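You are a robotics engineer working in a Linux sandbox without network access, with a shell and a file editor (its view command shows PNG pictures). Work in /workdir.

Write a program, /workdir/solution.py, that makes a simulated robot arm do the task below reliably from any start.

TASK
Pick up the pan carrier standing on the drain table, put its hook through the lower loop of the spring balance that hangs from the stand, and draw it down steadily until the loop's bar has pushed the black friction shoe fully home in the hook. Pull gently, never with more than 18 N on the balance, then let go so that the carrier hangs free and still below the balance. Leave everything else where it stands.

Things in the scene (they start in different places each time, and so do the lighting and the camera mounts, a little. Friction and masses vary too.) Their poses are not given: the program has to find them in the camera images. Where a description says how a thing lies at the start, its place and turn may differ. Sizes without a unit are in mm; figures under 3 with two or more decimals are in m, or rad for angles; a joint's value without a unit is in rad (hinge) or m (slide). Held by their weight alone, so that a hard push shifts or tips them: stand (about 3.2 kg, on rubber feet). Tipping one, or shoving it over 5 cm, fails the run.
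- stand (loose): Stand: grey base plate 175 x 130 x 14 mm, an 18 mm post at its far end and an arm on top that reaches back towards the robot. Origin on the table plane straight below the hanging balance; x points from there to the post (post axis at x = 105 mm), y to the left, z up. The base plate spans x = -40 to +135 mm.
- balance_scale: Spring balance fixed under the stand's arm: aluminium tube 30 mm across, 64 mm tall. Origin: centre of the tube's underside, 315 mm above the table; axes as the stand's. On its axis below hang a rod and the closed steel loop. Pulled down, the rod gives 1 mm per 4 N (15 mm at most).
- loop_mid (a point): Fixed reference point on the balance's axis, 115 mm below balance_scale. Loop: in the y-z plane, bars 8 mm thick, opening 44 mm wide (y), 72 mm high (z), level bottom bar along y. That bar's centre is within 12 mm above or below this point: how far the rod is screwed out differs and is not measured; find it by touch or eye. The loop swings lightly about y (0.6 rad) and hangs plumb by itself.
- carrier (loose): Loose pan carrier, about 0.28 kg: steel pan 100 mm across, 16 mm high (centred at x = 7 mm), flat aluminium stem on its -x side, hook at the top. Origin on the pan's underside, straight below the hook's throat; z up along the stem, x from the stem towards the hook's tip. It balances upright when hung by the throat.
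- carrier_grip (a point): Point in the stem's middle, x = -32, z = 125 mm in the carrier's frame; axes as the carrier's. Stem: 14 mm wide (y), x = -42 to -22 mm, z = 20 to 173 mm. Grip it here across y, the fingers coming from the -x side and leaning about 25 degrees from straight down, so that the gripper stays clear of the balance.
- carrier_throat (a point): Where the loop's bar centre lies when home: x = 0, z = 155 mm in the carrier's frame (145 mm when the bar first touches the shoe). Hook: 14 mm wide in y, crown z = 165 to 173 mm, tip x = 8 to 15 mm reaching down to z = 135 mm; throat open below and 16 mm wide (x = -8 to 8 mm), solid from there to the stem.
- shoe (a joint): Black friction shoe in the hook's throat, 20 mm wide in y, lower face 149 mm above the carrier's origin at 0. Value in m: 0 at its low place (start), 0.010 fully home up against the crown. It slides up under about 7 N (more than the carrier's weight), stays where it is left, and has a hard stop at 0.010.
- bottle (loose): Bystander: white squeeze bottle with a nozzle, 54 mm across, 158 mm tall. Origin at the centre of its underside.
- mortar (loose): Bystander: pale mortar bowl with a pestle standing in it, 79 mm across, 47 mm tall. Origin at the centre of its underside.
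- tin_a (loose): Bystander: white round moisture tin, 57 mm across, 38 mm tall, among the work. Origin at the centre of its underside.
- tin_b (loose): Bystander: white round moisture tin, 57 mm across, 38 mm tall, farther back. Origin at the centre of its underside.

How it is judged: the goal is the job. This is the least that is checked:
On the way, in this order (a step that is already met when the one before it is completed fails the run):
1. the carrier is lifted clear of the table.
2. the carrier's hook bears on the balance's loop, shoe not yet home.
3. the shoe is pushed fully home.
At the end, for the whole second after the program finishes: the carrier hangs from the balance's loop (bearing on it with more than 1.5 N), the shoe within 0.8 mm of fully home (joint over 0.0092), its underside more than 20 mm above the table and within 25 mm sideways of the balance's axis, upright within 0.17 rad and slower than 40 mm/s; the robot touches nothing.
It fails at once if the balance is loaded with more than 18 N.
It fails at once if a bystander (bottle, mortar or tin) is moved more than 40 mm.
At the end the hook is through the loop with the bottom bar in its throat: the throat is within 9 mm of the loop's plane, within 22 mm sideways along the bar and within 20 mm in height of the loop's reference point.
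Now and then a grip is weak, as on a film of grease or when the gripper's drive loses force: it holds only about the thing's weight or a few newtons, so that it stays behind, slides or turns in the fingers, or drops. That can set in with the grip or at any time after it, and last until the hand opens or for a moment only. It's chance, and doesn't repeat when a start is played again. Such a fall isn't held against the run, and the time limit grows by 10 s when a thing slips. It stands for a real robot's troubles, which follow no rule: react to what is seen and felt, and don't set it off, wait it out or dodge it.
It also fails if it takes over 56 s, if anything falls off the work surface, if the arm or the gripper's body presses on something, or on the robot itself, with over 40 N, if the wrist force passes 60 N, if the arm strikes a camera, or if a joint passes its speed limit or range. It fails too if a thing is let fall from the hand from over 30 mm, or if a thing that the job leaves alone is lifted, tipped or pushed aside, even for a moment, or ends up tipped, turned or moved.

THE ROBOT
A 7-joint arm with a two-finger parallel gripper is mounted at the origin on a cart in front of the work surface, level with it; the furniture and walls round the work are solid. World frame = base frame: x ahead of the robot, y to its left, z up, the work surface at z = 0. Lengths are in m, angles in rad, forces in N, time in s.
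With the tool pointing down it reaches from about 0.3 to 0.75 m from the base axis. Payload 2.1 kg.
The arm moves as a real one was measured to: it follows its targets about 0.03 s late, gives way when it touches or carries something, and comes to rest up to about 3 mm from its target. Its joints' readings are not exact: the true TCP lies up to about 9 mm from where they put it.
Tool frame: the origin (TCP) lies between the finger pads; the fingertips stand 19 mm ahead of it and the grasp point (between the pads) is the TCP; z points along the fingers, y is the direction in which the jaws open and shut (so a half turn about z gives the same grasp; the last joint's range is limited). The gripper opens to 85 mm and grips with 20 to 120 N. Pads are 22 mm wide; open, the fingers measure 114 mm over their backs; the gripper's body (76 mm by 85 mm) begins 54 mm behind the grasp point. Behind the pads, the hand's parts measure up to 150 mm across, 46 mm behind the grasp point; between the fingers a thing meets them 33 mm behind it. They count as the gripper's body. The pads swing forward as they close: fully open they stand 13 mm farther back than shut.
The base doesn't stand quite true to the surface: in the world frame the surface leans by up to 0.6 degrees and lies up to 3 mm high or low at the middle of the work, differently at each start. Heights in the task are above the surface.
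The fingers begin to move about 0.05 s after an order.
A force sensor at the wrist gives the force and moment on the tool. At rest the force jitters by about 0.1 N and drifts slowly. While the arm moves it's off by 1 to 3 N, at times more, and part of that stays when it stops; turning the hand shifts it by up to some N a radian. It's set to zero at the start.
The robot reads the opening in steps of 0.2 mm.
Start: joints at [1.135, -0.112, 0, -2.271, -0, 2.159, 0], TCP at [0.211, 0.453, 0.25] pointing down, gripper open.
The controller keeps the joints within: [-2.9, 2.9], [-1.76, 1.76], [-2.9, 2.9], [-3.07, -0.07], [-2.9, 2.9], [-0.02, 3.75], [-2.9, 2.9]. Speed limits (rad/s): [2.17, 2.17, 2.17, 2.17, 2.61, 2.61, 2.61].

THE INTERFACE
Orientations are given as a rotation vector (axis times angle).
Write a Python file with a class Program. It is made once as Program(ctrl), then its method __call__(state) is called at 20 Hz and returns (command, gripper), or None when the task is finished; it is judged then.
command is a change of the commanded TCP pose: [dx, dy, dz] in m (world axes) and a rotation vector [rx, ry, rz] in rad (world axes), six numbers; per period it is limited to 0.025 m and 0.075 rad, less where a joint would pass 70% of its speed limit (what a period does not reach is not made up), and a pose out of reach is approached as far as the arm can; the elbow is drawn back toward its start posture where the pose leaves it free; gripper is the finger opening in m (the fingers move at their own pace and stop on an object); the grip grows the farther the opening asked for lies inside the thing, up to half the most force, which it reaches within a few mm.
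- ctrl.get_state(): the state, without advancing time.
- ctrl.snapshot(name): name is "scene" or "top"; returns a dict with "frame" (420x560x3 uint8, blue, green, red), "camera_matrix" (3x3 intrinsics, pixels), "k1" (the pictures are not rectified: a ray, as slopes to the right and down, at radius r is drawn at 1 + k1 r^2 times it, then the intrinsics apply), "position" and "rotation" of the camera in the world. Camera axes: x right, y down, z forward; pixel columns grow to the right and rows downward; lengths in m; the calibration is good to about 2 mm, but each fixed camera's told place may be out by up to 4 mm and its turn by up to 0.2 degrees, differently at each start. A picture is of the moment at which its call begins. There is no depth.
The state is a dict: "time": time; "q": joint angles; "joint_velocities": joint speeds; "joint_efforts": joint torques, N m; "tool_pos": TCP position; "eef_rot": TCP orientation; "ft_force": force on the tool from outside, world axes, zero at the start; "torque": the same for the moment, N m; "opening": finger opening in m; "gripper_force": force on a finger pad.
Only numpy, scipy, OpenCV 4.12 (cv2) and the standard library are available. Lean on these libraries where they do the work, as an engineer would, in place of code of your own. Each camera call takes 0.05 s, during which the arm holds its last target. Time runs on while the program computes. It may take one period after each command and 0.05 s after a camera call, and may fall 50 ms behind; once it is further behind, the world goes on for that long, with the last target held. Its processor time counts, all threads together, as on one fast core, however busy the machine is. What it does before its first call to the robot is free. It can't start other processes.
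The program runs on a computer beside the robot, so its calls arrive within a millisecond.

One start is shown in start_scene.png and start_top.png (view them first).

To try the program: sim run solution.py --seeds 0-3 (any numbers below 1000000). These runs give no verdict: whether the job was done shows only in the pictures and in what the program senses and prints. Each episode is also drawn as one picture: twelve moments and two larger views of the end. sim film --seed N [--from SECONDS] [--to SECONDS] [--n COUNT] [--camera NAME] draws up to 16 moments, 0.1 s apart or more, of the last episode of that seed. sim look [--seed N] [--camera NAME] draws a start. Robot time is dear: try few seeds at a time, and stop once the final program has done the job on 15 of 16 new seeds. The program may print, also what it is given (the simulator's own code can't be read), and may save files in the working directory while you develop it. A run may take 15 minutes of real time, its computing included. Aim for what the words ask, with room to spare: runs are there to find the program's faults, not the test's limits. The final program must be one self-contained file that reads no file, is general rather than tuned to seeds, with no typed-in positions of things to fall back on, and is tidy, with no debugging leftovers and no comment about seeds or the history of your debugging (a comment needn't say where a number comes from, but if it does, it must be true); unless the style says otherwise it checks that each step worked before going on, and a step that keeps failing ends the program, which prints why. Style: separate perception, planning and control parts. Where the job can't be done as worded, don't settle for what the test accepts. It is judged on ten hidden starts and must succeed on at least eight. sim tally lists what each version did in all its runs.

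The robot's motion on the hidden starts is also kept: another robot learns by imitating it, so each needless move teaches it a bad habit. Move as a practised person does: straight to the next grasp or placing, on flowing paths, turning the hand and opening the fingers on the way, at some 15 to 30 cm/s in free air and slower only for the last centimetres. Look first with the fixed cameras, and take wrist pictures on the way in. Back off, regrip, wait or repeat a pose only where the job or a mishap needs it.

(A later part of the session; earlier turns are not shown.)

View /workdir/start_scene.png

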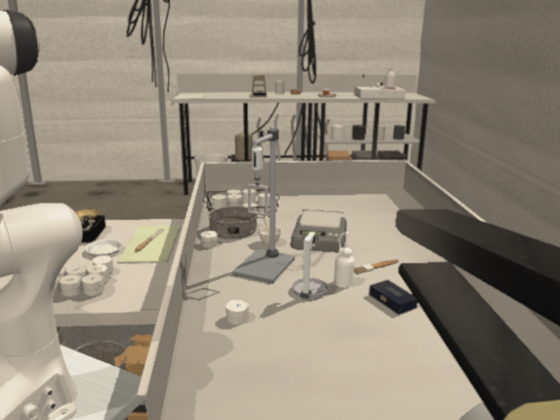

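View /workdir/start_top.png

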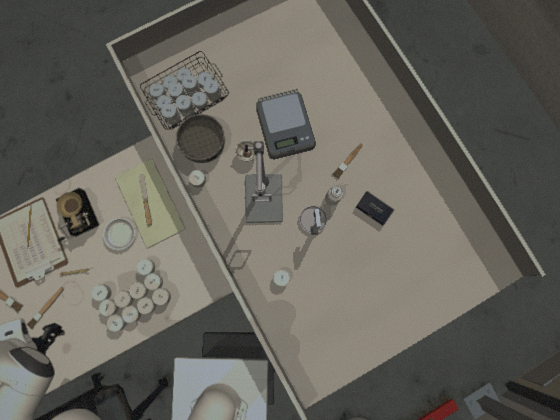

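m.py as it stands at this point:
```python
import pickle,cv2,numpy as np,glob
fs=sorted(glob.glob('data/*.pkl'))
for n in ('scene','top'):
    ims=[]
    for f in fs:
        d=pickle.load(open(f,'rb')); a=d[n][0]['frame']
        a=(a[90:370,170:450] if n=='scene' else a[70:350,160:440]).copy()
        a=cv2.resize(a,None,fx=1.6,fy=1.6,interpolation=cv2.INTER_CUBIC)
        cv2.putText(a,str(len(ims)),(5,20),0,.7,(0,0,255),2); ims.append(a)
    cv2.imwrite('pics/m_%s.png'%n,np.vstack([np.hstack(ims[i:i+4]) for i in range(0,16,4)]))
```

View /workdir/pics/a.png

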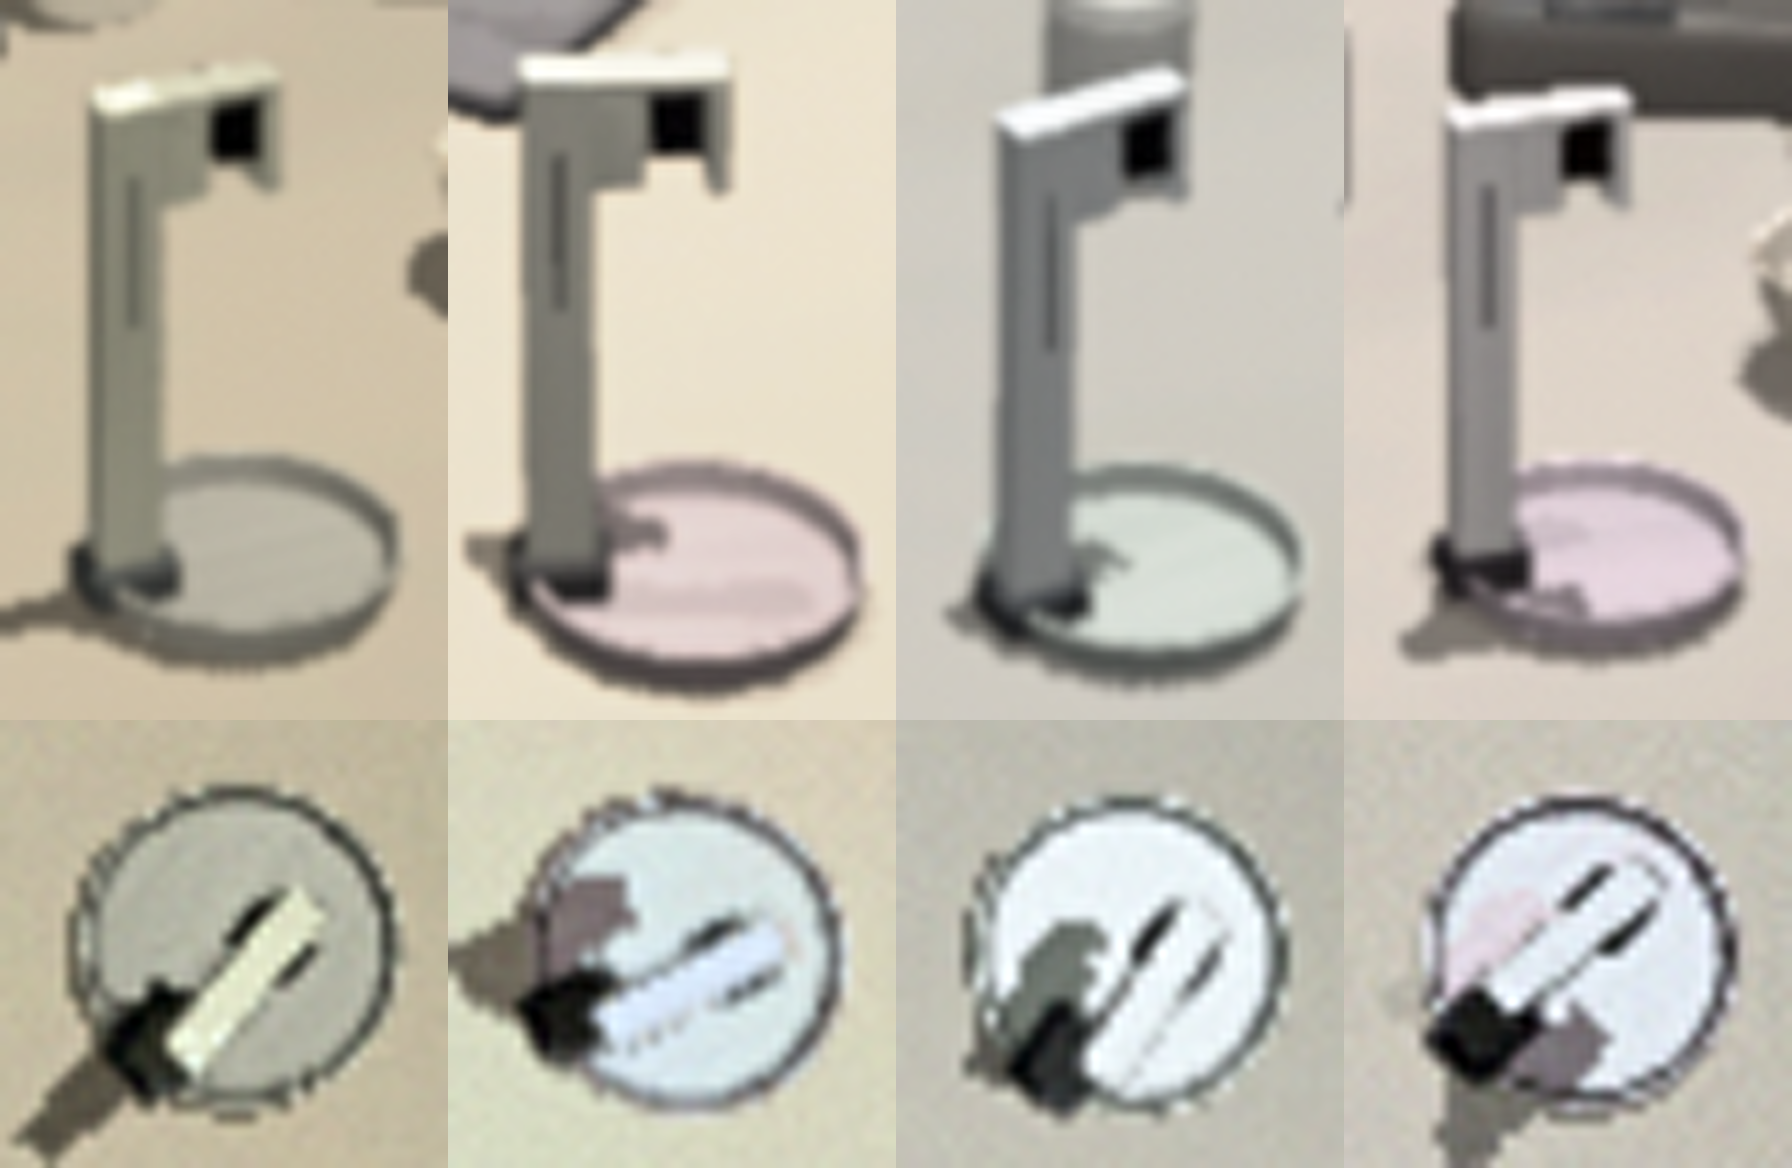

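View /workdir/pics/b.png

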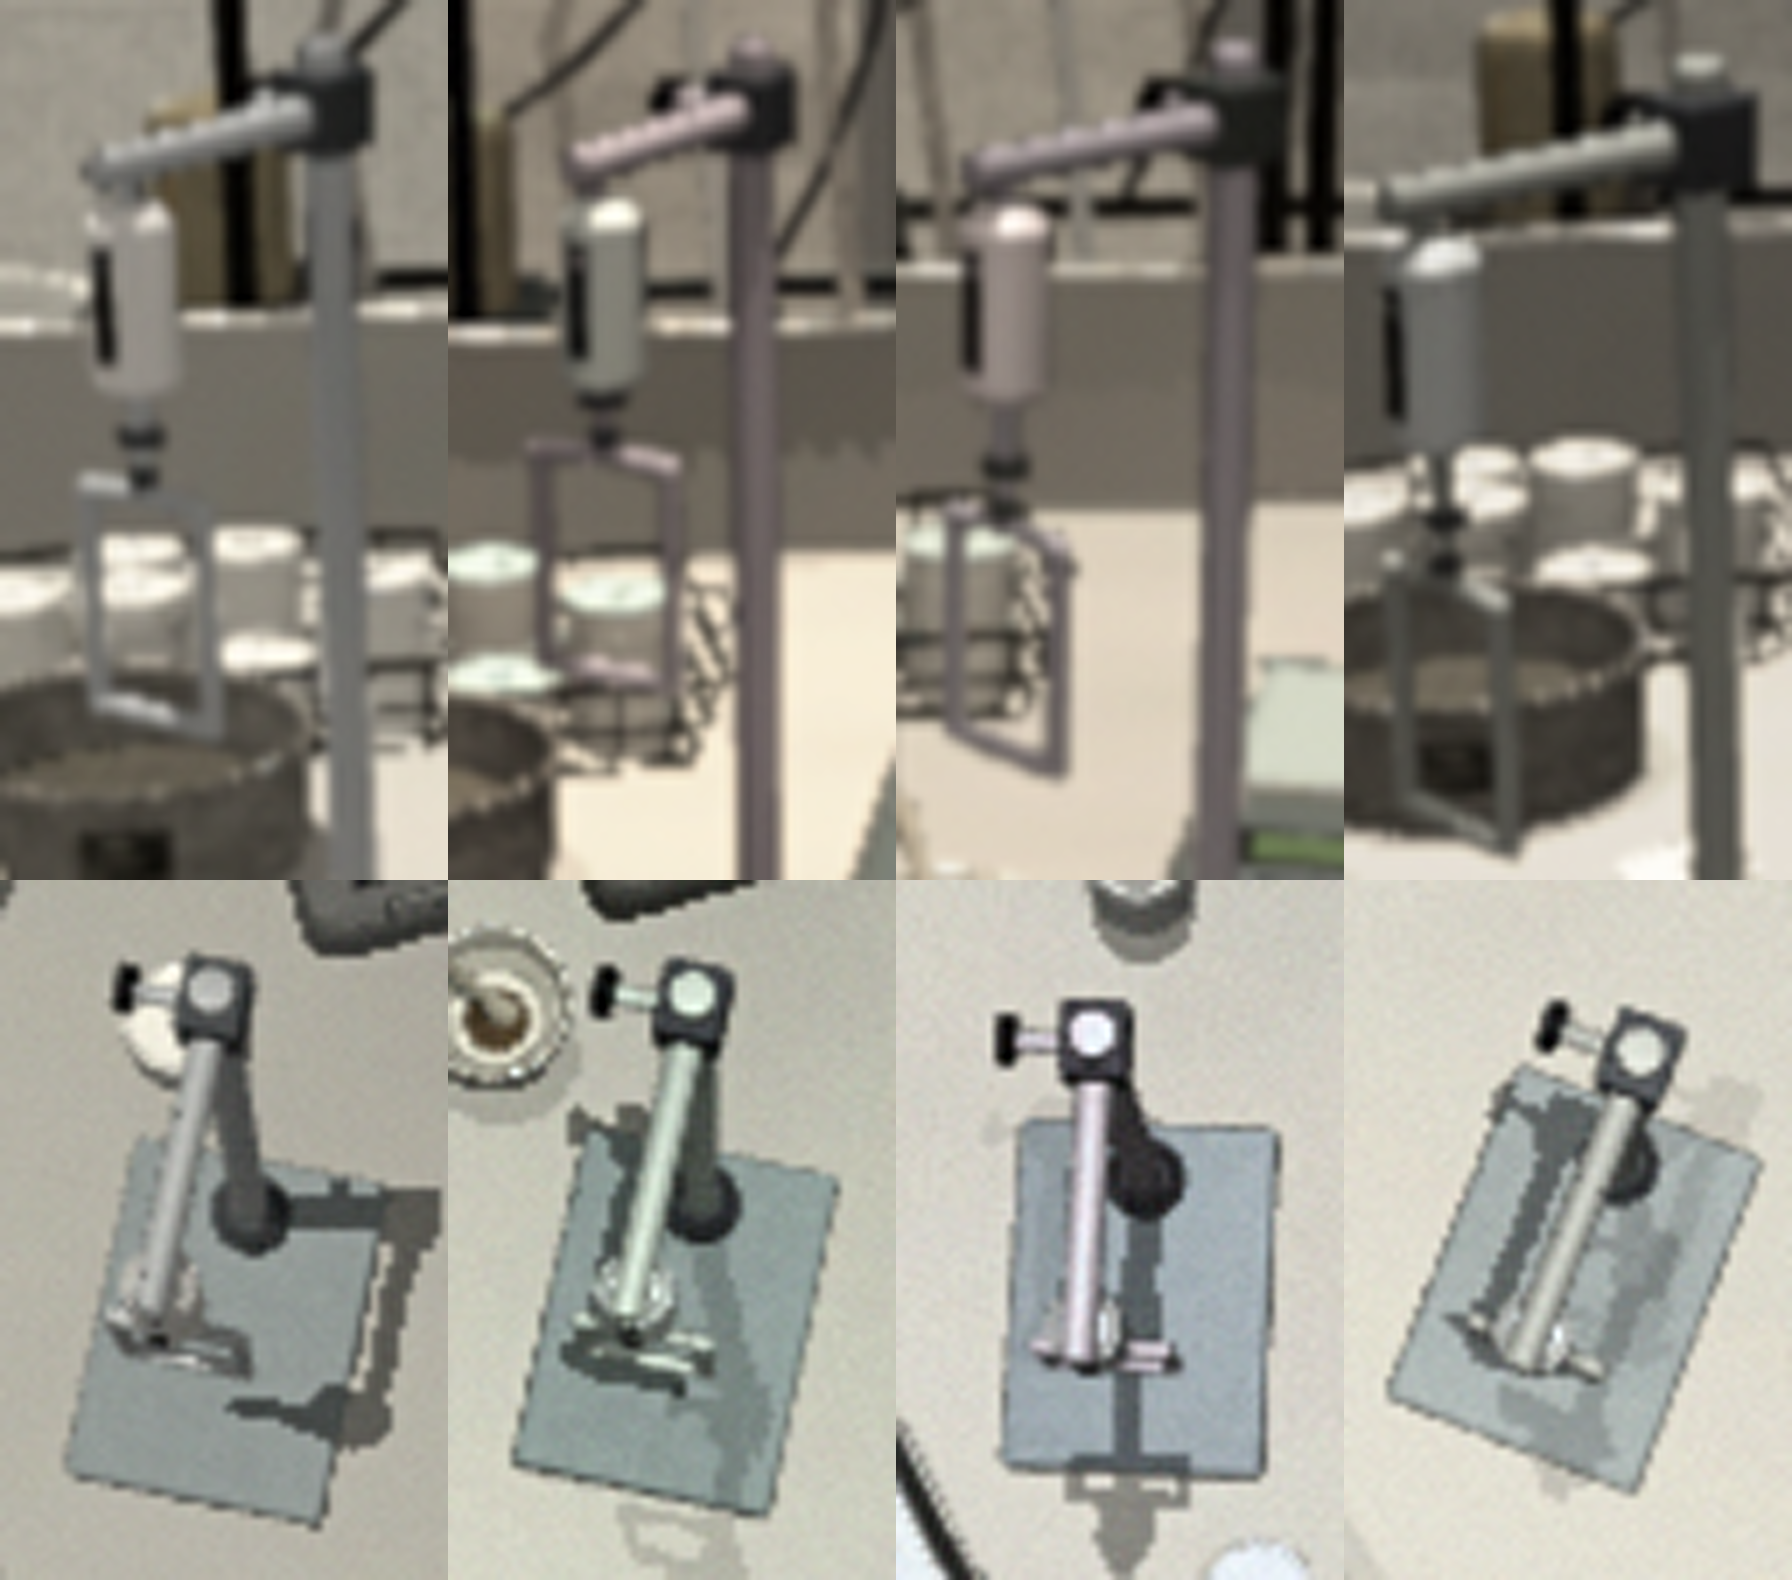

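```bash
cd /workdir; cat > perc.py <<'E'
"""Hang the pan carrier on the spring balance and draw its friction shoe home.

Perception fits edge models of the stand and the carrier to the two fixed cameras,
planning turns their poses into hand paths, and control follows the paths and pulls by feel.
"""
from dataclasses import dataclass

import cv2
import numpy as np
from scipy.interpolate import BSpline
from scipy.spatial.transform import Rotation

MM = 1e-3
UP = np.array([0.0, 0.0, 1.0])


# ---------------------------------------------------------------- geometry

def unit(v):
    return v / np.maximum(np.linalg.norm(v, axis=-1, keepdims=True), 1e-12)


def rotation(rotvec):
    return Rotation.from_rotvec(rotvec).as_matrix()


def rotvec(matrix):
    return Rotation.from_matrix(matrix).as_rotvec()


@dataclass
class Pose:
    p: np.ndarray
    R: np.ndarray

    @staticmethod
    def upright(p, yaw):
        return Pose(np.array(p, float), rotation(yaw * UP))

    def __matmul__(self, other):
        return Pose(self.apply(other.p), self.R @ other.R)

    def apply(self, points):
        return points @ self.R.T + self.p

    def local(self, points):
        return (points - self.p) @ self.R

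    def inverse(self):
        return Pose(-self.p @ self.R, self.R.T)

    def shifted(self, step):
        return Pose(self.p + step, self.R)

    def moved(self, twist):
        """Shift and turn about the own origin, both in world axes."""
        return Pose(self.p + twist[:3], rotation(twist[3:]) @ self.R)

    def twist_from(self, other):
        return np.r_[self.p - other.p, rotvec(self.R @ other.R.T)]

    @property
    def yaw(self):
        return np.arctan2(-self.R[0, 1], self.R[1, 1])


# ---------------------------------------------------------------- perception: shapes

EDGE_SPACING = 6 * MM


def along(length):
    """Evenly spread fractions of an edge that keep clear of its ends."""
    count = max(1, round(length / EDGE_SPACING))
    return (np.arange(count) + 0.5)[:, None] / count


class Box:
    """Axis-parallel box, in mm. A dark part is darker than whatever surrounds it."""

    def __init__(self, x, y, z, dark=False):
        self.low, self.high = np.array([x, y, z], float).T * MM
        self.dark = dark

    def edges(self, eye):
        """Points, tangents and outward directions (zero on a crease) of the edges facing the eye."""
        bounds = np.array([self.low, self.high])
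        facing = np.array([eye < self.low, eye > self.high])
        for a in range(3):
            b, c = (a + 1) % 3, (a + 2) % 3
            for i, j in ((0, 0), (0, 1), (1, 0), (1, 1)):
                if facing[i, b] or facing[j, c]:
                    start, tangent, outward = self.low.copy(), np.eye(3)[a], np.zeros(3)
                    start[b], start[c] = bounds[i, b], bounds[j, c]
                    if facing[i, b] != facing[j, c]:
                        outward[b], outward[c] = 2 * i - 1, 2 * j - 1
                    length = self.high[a] - self.low[a]
                    yield start + along(length) * length * tangent, tangent, outward

    def hides(self, points, rays):
        near, far = (self.low - points) / rays, (self.high - points) / rays
        enter, leave = np.minimum(near, far).max(1), np.maximum(near, far).min(1)
        return leave > np.maximum(enter, 0)


class Rod:
    """Cylinder between two points, in mm. `rims` lists the ends (0, 1) whose circles show as edges."""

    def __init__(self, start, end, radius, rims=(), dark=False):
        self.start, self.radius, self.rims, self.dark = np.array(start) * MM, radius * MM, rims, dark
        span = np.array(end) * MM - self.start
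        self.length, self.axis = np.linalg.norm(span), unit(span)

    def edges(self, eye):
        side = unit(np.cross(self.axis, eye - self.start))
        front = np.cross(side, self.axis)
        line = self.start + along(self.length) * self.length * self.axis
        for outward in (side, -side):
            yield line + self.radius * outward, self.axis, outward
        angle = 2 * np.pi * along(2 * np.pi * self.radius)
        radial = np.cos(angle) * side + np.sin(angle) * front
        for end in self.rims:
            centre = self.start + end * self.length * self.axis
            cap_seen = (eye - centre) @ self.axis * (2 * end - 1) > 0
            outline = ((radial @ front < 0) == cap_seen)[:, None]
            keep = outline[:, 0] | cap_seen
            yield (centre + self.radius * radial)[keep], np.cross(self.axis, radial)[keep], (radial * outline)[keep]

    def hides(self, points, rays):
        offset = points - self.start
        height, climb = offset @ self.axis, rays @ self.axis
        offset, flat = offset - np.outer(height, self.axis), rays - np.outer(climb, self.axis)
        a, b = (flat ** 2).sum(1), (offset * flat).sum(1)
        root = np.sqrt(np.maximum(b ** 2 - a * ((offset ** 2).sum(1) - self.radius ** 2), 0))
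        ends = np.array([-height, self.length - height]) / climb
        enter, leave = np.maximum((-b - root) / a, ends.min(0)), np.minimum((-b + root) / a, ends.max(0))
        return leave > np.maximum(enter, 0)


class Dish(Rod):
    """Open, thin-walled cylinder: it hides nothing that stands in it."""

    def hides(self, points, rays):
        return np.zeros(len(points), bool)


@dataclass
class Outline:
    """Edge samples of a body in its own frame."""
    points: np.ndarray
    tangents: np.ndarray
    lighter: np.ndarray     # direction in which the picture must get lighter, or zero if either will do

    def __getitem__(self, keep):
        return Outline(self.points[keep], self.tangents[keep], self.lighter[keep])


def hidden(parts, points, eye):
    rays = unit(eye - points)
    return np.any([part.hides(points + 1.5 * MM * rays, rays) for part in parts], axis=0)


def outline_of(parts, eye):
    """The edges of a body that can be seen from `eye`, given in the body's frame."""
    rows = [np.hstack(np.broadcast_arrays(points, tangent, outward * part.dark))
            for part in parts for points, tangent, outward in part.edges(eye)]
    outline = Outline(*np.hsplit(np.vstack(rows), 3))
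    return outline[~hidden(parts, outline.points, eye)]


STAND = [
    Box((-40, 135), (-65, 65), (2, 14)),                            # base plate
    Rod((105, 0, 14), (105, 0, 28), 18, rims=(0,), dark=True),      # socket
    Rod((105, 0, 28), (105, 0, 425), 9, rims=(1,)),                 # post
    Box((89, 121), (-14, 14), (386, 414), dark=True),               # clamp
    Rod((105, 30, 400), (105, 40, 400), 10, dark=True),             # clamp knob
    Rod((-15, 0, 400), (89, 0, 400), 7),                            # arm
    Rod((0, 0, 315), (0, 0, 379), 15, rims=(0,)),                   # balance tube
]
LOOP = [                                                            # origin: centre of the bottom bar
    Rod((0, -26, 0), (0, 26, 0), 4),
    Rod((0, -26, 80), (0, 26, 80), 4),
    Rod((0, -26, 0), (0, -26, 80), 4),
    Rod((0, 26, 0), (0, 26, 80), 4),
    Rod((0, 0, 98), (0, 0, 104), 8, rims=(0, 1), dark=True),        # nut on the rod
]
CARRIER = [
    Dish((7, 0, 0), (7, 0, 16), 50, rims=(0, 1)),                   # pan
    Box((-46, -18), (-12, 12), (4, 22), dark=True),                 # foot of the stem
    Box((-42, -22), (-7, 7), (22, 140)),                            # stem
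    Box((-42, -8), (-7, 7), (140, 165)),                            # back of the throat
    Box((-42, 15), (-7, 7), (165, 173)),                            # crown
    Box((8, 15), (-7, 7), (135, 165)),                              # tip
    Box((-8, 8), (-10, 10), (149, 165), dark=True),                 # shoe
]


# ---------------------------------------------------------------- perception: pictures

class Picture:
    """A snapshot as log-brightness gradients, with the camera's projection."""
    EDGE_CONTRAST = 0.04    # gradient per pixel at which an edge counts about half

    def __init__(self, shot, camera=None):
        self.focal, self.centre = np.diag(shot["camera_matrix"])[:2], shot["camera_matrix"][:2, 2]
        self.k1 = shot["k1"]
        self.camera = camera or Pose(np.array(shot["position"]), rotation(shot["rotation"]))
        image = cv2.GaussianBlur(np.log(shot["frame"].astype(np.float32) + 40), (0, 0), 0.5)
        self.gradients = [cv2.Scharr(image, -1, dx, 1 - dx, scale=1 / 32) for dx in (1, 0)]

    def project(self, points):
        q = self.camera.local(points)
        slope = q[..., :2] / q[..., 2:]
        return slope * (1 + self.k1 * (slope ** 2).sum(-1, keepdims=True)) * self.focal + self.centre

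    def draw(self, outline, pose):
        """World points, pixels, pixel normals and required polarity (+1, -1, 0) of an outline."""
        points = pose.apply(outline.points)
        pixels = self.project(points)
        tangents = unit(self.project(points + MM * outline.tangents @ pose.R.T) - pixels)
        normals = tangents[:, ::-1] * (1, -1)
        lighter = self.project(points + MM * outline.lighter @ pose.R.T) - pixels
        return points, pixels, normals, np.sign((lighter * normals).sum(1)) * outline.lighter.any(1)

    def edge_strength(self, pixels, normals, polarity):
        """Evidence (0 to 1) of an edge across `normals` at `pixels`, an array of samples x trials x 2."""
        where = pixels.astype(np.float32)
        gx, gy = (cv2.remap(g, where, None, cv2.INTER_CUBIC) for g in self.gradients)
        nx, ny = normals.T.astype(np.float32)[:, :, None, None]
        across, lengthwise = gx * nx + gy * ny, gy * nx - gx * ny
        energy = np.einsum("ijk,ijk->ij", across, across) / 3
        stray = np.einsum("ijk,ijk->ij", lengthwise, lengthwise) / 3
        size = np.sqrt(energy)
        strength = size / (size + self.EDGE_CONTRAST) * (energy / (energy + stray + 1e-9)) ** 2
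        return strength * (across[..., 1] * polarity[:, None] >= 0)

    def outline(self, parts, pose):
        return outline_of(parts, pose.local(self.camera.p))

    def support(self, outline, pose, shifts=np.zeros((1, 3))):
        """Mean edge evidence for the body at `pose` plus each of the world `shifts`."""
        points, _, normals, polarity = self.draw(outline, pose)
        return self.edge_strength(self.project(points[:, None] + shifts), normals, polarity).mean(0)

    def match(self, outline, pose, reach):
        """For each sample: world point, pixels per metre across the edge, miss in pixels, and weight."""
        points, pixels, normals, polarity = self.draw(outline, pose)
        offsets = np.linspace(-reach, reach, 21)
        strength = self.edge_strength(pixels[:, None] + offsets[:, None] * normals[:, None], normals, polarity)
        before, middle, after = strength[:, :-2], strength[:, 1:-1], strength[:, 2:]
        merit = middle * ((middle > before) & (middle >= after)) * (1 - (offsets[1:-1] / reach) ** 2) ** 2
        best = np.arange(len(points)), merit.argmax(1)
        bend = np.maximum(2 * middle[best] - before[best] - after[best], 1e-6)
        fraction = np.clip((after[best] - before[best]) / (2 * bend), -0.5, 0.5)
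        miss = offsets[1:-1][best[1]] + fraction * (offsets[1] - offsets[0])
        slopes = ((self.project(points[:, None] + MM * np.eye(3)) - pixels[:, None]) * normals[:, None]).sum(2) / MM
        return points, slopes, miss, merit[best]


# ---------------------------------------------------------------- perception: fitting

EDGE_NOISE = 0.7                                        # pixels
CAMERA_SPREAD = np.r_[[2.5 * MM] * 3, [0.002] * 3]
STANDING_SPREAD = np.array([0.05, 0.05, 2.5 * MM, 0.005, 0.005, 0.5])


class Body:
    """A shape whose pose is being fitted, with the pose expected of it and the spread about that."""

    def __init__(self, parts, pose, spread, expected=None):
        self.parts, self.pose, self.spread, self.expected = parts, pose, spread, expected or pose
        self.covers = []        # (parts, pose) of other things that may hide it

    def outline(self, picture):
        outline = picture.outline(self.parts, self.pose)
        for parts, pose in self.covers:
            points = pose.local(self.pose.apply(outline.points))
            outline = outline[~hidden(parts, points, pose.local(picture.camera.p))]
        return outline

    def support(self, picture):
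        return picture.support(self.outline(picture), self.pose)[0]


def fit(bodies, pictures, reaches, told_cameras=None):
    """Gauss-Newton on the edge misses. Given `told_cameras`, the cameras' poses are corrected too."""
    outlines = [[body.outline(picture) for picture in pictures] for body in bodies]
    adjusted = list(zip(pictures, told_cameras or []))
    prior = np.concatenate([body.spread for body in bodies] + [CAMERA_SPREAD for _ in adjusted]) ** -2.0
    for reach in reaches:
        drift = [body.pose.twist_from(body.expected) for body in bodies]
        drift += [picture.camera.twist_from(told) for picture, told in adjusted]
        normal, pull = np.diag(prior), -prior * np.concatenate(drift)
        for i, body in enumerate(bodies):
            for j, picture in enumerate(pictures):
                points, slopes, miss, weight = picture.match(outlines[i][j], body.pose, reach)
                jacobian = np.zeros((len(points), len(drift), 6))
                jacobian[:, i] = np.hstack([slopes, np.cross(points - body.pose.p, slopes)])
                if adjusted:
                    jacobian[:, len(bodies) + j] = -np.hstack([slopes, np.cross(points - picture.camera.p, slopes)])
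                jacobian = jacobian.reshape(len(points), -1)
                weighted = jacobian.T * weight / EDGE_NOISE ** 2
                normal, pull = normal + weighted @ jacobian, pull + weighted @ miss
        steps = np.linalg.solve(normal, pull).reshape(-1, 6)
        for body, step in zip(bodies, steps):
            body.pose = body.pose.moved(step)
        for (picture, _), step in zip(adjusted, steps[len(bodies):]):
            picture.camera = picture.camera.moved(step)


def grid(*axes):
    return np.stack(np.meshgrid(*axes, indexing="ij"), -1).reshape(-1, len(axes))


def spread_over(half, step):
    return np.arange(-half, half + step / 2, step)


class TableMap:
    """Edge evidence of the overhead picture on a level grid over the arm's reach, by edge direction."""
    CELL, DIRECTIONS, HEIGHT = 4 * MM, 12, 15 * MM
    X, Y = np.arange(0.15, 0.95, CELL), np.arange(-0.6, 0.5, CELL)

    def __init__(self, picture):
        cells = grid(self.X, self.Y, [self.HEIGHT]).reshape(len(self.X), len(self.Y), 3)
        where = picture.project(cells).astype(np.float32)
        gx, gy = (cv2.remap(g.mean(2), where, None, cv2.INTER_LINEAR) for g in picture.gradients)
        world_x, world_y = (gx * step[..., 0] + gy * step[..., 1]
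                            for step in (unit(np.gradient(where, axis=a)) for a in (0, 1)))
        size, angle = np.hypot(world_x, world_y), np.arctan2(world_y, world_x)
        strength = size / (size + picture.EDGE_CONTRAST)
        self.layers = [cv2.blur(strength * (np.cos(angle - np.float32(k * np.pi / self.DIRECTIONS)) ** 2) ** 3, (2, 2))
                       for k in range(self.DIRECTIONS)]

    def score(self, offsets, normals):
        """Evidence, at each cell, for a flat figure with edges at `offsets` from that cell."""
        margin = 40
        total = np.zeros((len(self.X) - 2 * margin, len(self.Y) - 2 * margin), np.float32)
        directions = np.round(np.arctan2(normals[:, 1], normals[:, 0]) * self.DIRECTIONS / np.pi).astype(int)
        for (i, j), k in zip(np.round(offsets[:, :2] / self.CELL + 0.5).astype(int) + margin, directions):
            total += self.layers[k % self.DIRECTIONS][i:i + total.shape[0], j:j + total.shape[1]]
        return np.pad(total / len(offsets), margin)

    def peaks(self, score, count):
        """Cells and places of the best separate maxima."""
        tops = np.argwhere((score == cv2.dilate(score, np.ones((7, 7)))) & (score > 0))
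        best = tops[np.argsort(-score[tuple(tops.T)])[:count]]
        return [((i, j), np.array([self.X[i], self.Y[j], 0.0])) for i, j in best]


def best_fit(parts, guesses, top):
    bodies = [Body(parts, guess, STANDING_SPREAD) for guess in guesses]
    for body in bodies:
        fit([body], [top], (3, 2, 1.5))
    return max(bodies, key=lambda body: body.support(top))


def find_stand(table, top):
    """Search for the base plate's rectangle, then let the whole stand decide."""
    plate = outline_of(STAND[:1], np.array([0.0, 0.0, 1.0]))[::2]
    yaws = spread_over(0.8, 0.05)
    turns = [rotation(yaw * UP) for yaw in yaws]
    scores = np.array([table.score(plate.points @ R.T, np.cross(plate.tangents, UP) @ R.T) for R in turns])
    guesses = [Pose.upright(place, yaws[scores[:, i, j].argmax()]) for (i, j), place in table.peaks(scores.max(0), 4)]
    return best_fit(STAND, guesses, top)


def find_carrier(table, top):
    """Search for the pan's circle, then for the stem's bearing round it."""
    pan = CARRIER[0]
    angle = np.linspace(0, 2 * np.pi, 48, endpoint=False)
    radial = np.c_[np.cos(angle), np.sin(angle), 0 * angle]
    nearby = grid(spread_over(3 * MM, 3 * MM), spread_over(3 * MM, 3 * MM), [0])
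    guesses = []
    for _, centre in table.peaks(table.score(pan.radius * radial, radial), 3):
        outline = top.outline(CARRIER, Pose.upright(centre, 0))
        for yaw in spread_over(1.8, 0.12):
            pose = Pose.upright(centre - rotation(yaw * UP) @ pan.start, yaw)
            support = top.support(outline, pose, nearby)
            guesses.append((support.max(), pose.shifted(nearby[support.argmax()])))
    guesses.sort(key=lambda guess: -guess[0])
    return best_fit(CARRIER, [pose for _, pose in guesses[:3]], top)


def align_camera(picture, bodies):
    """Pan and tilt a camera by a few pixels to where the bodies' edges are best supported."""
    shifts = grid(spread_over(6, 1), spread_over(6, 1))
    total = 0
    for body in bodies:
        _, pixels, normals, polarity = picture.draw(body.outline(picture), body.pose)
        total = total + picture.edge_strength(pixels[:, None] + shifts, normals, polarity).sum(0)
    right, down = shifts[total.argmax()] / picture.focal
    picture.camera = picture.camera.moved(np.r_[0, 0, 0, picture.camera.R @ (down, -right, 0)])


def find_loop(stand, pictures):
    """Pose of the loop's bottom bar: plumb below the rod, at the best supported height."""
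    loop = Body(LOOP, Pose.upright(stand.apply(290 * MM * UP) - 90 * MM * UP, stand.yaw), None)
    loop.covers = [(STAND, stand)]
    shifts = grid([0], [0], spread_over(13 * MM, 0.5 * MM))
    support = sum(picture.support(loop.outline(picture), loop.pose, shifts) * len(loop.outline(picture).points) for picture in pictures[1:])
    find_loop.s=support
    return loop.pose.shifted(shifts[support.argmax()])
E
cat > t1.py <<'E'
from perc import *
import pickle,glob,time,sys
cv2.setNumThreads(1)
fs=sorted(glob.glob('data/*.pkl')); out=[]
def overlay(shot,pic,items,c,w,h,f):
    x,y=(pic.project(c)).astype(int); x-=w//2;y-=h//2
    a=shot['frame'][y:y+h,x:x+w]*1.
    a=cv2.resize(((a-a.min())/(a.max()-a.min())*255).astype(np.uint8),None,fx=f,fy=f,interpolation=cv2.INTER_CUBIC)
    for parts,pose in items:
        for u in pic.project(pose.apply(pic.outline(parts,pose).points)):
            cv2.circle(a,tuple(np.round((u-(x,y)+.5)*f-.5).astype(int)),1,(0,0,255),-1)
    return a
if __name__=='__main__':
  for k,f in enumerate(fs):
    d=pickle.load(open(f,'rb')); t=[time.process_time()]
    top,sc=Picture(d['top'][0]),Picture(d['scene'][0]); told=[top.camera,sc.camera]
    tm=TableMap(top); t.append(time.process_time())
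    s=find_stand(tm,top); t.append(time.process_time()); c=find_carrier(tm,top); t.append(time.process_time())
    align_camera(sc,[s,c]); fit([s,c],[top,sc],(3,2,2,1.5,1.5,1.5),told); L=find_loop(s.pose,[top,sc]); t.append(time.process_time())
    print(k,(s.pose.p*1e3).round(1),round(s.pose.yaw,2),(c.pose.p*1e3).round(1),round(c.pose.yaw,2),'bar %.1f'%(L.p[2]*1e3-s.pose.p[2]*1e3),np.round([b.support(p) for b in (s,c) for p in (top,sc)],2),np.diff(t).round(2), (top.camera.twist_from(told[0])*1e3).round(),(sc.camera.twist_from(told[1])*1e3).round())
    out.append((s.pose,c.pose,L,top.camera,sc.camera))
    it=[(STAND,s.pose),(CARRIER,c.pose),(LOOP,L)]
    cv2.imwrite('pics/o%d.png'%k,np.hstack([overlay(d['scene'][0],sc,it,s.pose.apply(np.array([.05,0,.21])),80,180,5),overlay(d['top'][0],top,it,s.pose.apply(np.array([.05,0,.21])),80,112,8)[[0,0,0,0]+list(range(896))],
       np.vstack([overlay(d['scene'][0],sc,it,c.pose.apply(np.array([0,0,.08])),60,100,6),overlay(d['top'][0],top,it,c.pose.apply(np.array([0,0,.08])),48,40,7.5)])]))
  pickle.dump(out,open('fits.pk','wb'))
E
OMP_NUM_THREADS=1 python3 t1.py
```

View /workdir/pics/o2.png

```text
0 [621.2 -50.3   1.1] 0.22 [ 462.3 -315.7    1.6] -0.41 bar 200.0 [0.59 0.47 0.44 0.43] [0.04 0.06 0.07 0.06] [ 2. -1. -3. -0. -1.  1.] [-2.  1.  1.  1. -0.  1.]
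1 [628.2 -97.8  -3.5] -0.2 [ 675.5 -156.2    0.9] 1.37 bar 204.0 [0.46 0.48 0.35 0.19] [0.02 0.05 0.08 0.06] [ 3.  1.  0. -1. -4.  1.] [-3. -1.  3. -0.  1. -0.]
2 [ 6.758e+02 -1.468e+02  5.000e-01] -0.09 [ 4.014e+02 -3.678e+02 -3.000e-01] -0.86 bar 213.0 [0.58 0.54 0.43 0.52] [0.03 0.05 0.08 0.05] [ 2.  1. -2. -0. -1.  1.] [-2. -1.  2. -0. -0. -1.]
3 [ 604.8 -179.     0.9] -0.23 [ 502.  -394.8    1.3] -0.89 bar 192.5 [0.57 0.54 0.4  0.48] [0.02 0.06 0.08 0.06] [ 0.  0. -2. -0. -1.  1.] [-0. -0. -0. -0. -0. -1.]
4 [558.2 -90.9   1.8] -0.27 [ 489.2 -290.8    1.9] -0.02 bar 204.0 [0.53 0.48 0.44 0.38] [0.02 0.05 0.07 0.05] [ 1. -1. -3.  1. -0. -0.] [-1.  1. -1. -2.  0.  1.]
5 [ 601.8 -138.6    0.7] 0.24 [ 497.8 -373.7   -0.7] -0.16 bar 204.0 [0.57 0.45 0.49 0.44] [0.02 0.05 0.07 0.05] [ 2.  1. -2. -0. -1.  0.] [-2. -1.  2.  1.  0.  0.]
6 [ 526.8 -103.7    2.3] -0.06 [7.818e+02 1.233e+02 3.000e-01] -0.53 bar 209.5 [0.64 0.52 0.38 0.21] [0.02 0.05 0.08 0.05] [ 1.  0. -2.  0. -1.  0.] [-1. -0. -0. -1. -0.  0.]
7 [ 633.8 -188.4   -0.7] -0.37 [ 561.8 -337.6    2.7] -0.45 bar 193.0 [0.53 0.47 0.46 0.47] [0.02 0.05 0.07 0.05] [ 0.  1. -0. -2. -1. -1.] [-0. -2. -2.  0.  1.  1.]
8 [ 6.558e+02 -3.980e+01  6.000e-01] -0.0 [ 445.9 -356.8   -1. ] -0.47 bar 190.5 [0.61 0.53 0.41 0.52] [0.02 0.05 0.08 0.05] [ 2. -2.  1. -0.  1.  2.] [-2.  2. -0. -1. -0.  0.]
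9 [ 662.2 -119.1   -4. ] -0.21 [ 518.8 -218.9   -1.8] -0.86 bar 195.5 [0.56 0.42 0.42 0.4 ] [0.02 0.05 0.08 0.05] [ 1.  1.  1.  1. -3. -2.] [-1. -1.  4.  1. -1.  2.]
10 [ 6.175e+02 -1.750e+02  5.000e-01] -0.18 [ 5.006e+02 -3.532e+02  4.000e-01] -0.69 bar 205.5 [0.55 0.47 0.47 0.42] [0.02 0.05 0.08 0.05] [-1.  1. -1. -1.  2. -1.] [ 1. -1.  0.  0. -0. -0.]
11 [591.  -76.3   1.4] 0.31 [ 667.7 -220.5    1.3] 0.22 bar 213.0 [0.61 0.52 0.48 0.54] [0.02 0.05 0.08 0.05] [-0. -2. -3.  2.  0.  1.] [ 0.  2.  0. -1. -1. -1.]
12 [ 471.2 -171.1    2.7] -0.4 [ 454.7 -419.8   -1.4] -0.34 bar 195.0 [0.57 0.54 0.5  0.5 ] [0.02 0.05 0.08 0.05] [ 1.  0. -5. -1.  1.  0.] [-1. -0.  3.  0. -2. -0.]
13 [ 498.4 -130.3    2.2] -0.01 [ 5.568e+02 -3.301e+02  3.000e-01] -0.94 bar 196.0 [0.56 0.5  0.37 0.52] [0.02 0.05 0.07 0.05] [ 2.  1. -0.  1. -1.  0.] [-2. -1. -2. -2. -1. -1.]
14 [ 494.7 -183.3    2.3] 0.07 [777.5 117.4  -2.7] -0.54 bar 194.0 [0.59 0.49 0.27 0.18] [0.02 0.05 0.07 0.06] [ 1.  1. -3.  1.  0.  1.] [-1. -1.  4.  2. -2. -1.]
15 [ 6.035e+02 -1.396e+02  5.000e-01] -0.27 [ 606.7 -337.6   -1.4] -0.58 bar 204.0 [0.59 0.53 0.46 0.56] [0.02 0.05 0.07 0.05] [ 1. -2. -2. -1. -3.  1.] [-1.  2.  3.  0. -1.  0.]
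```

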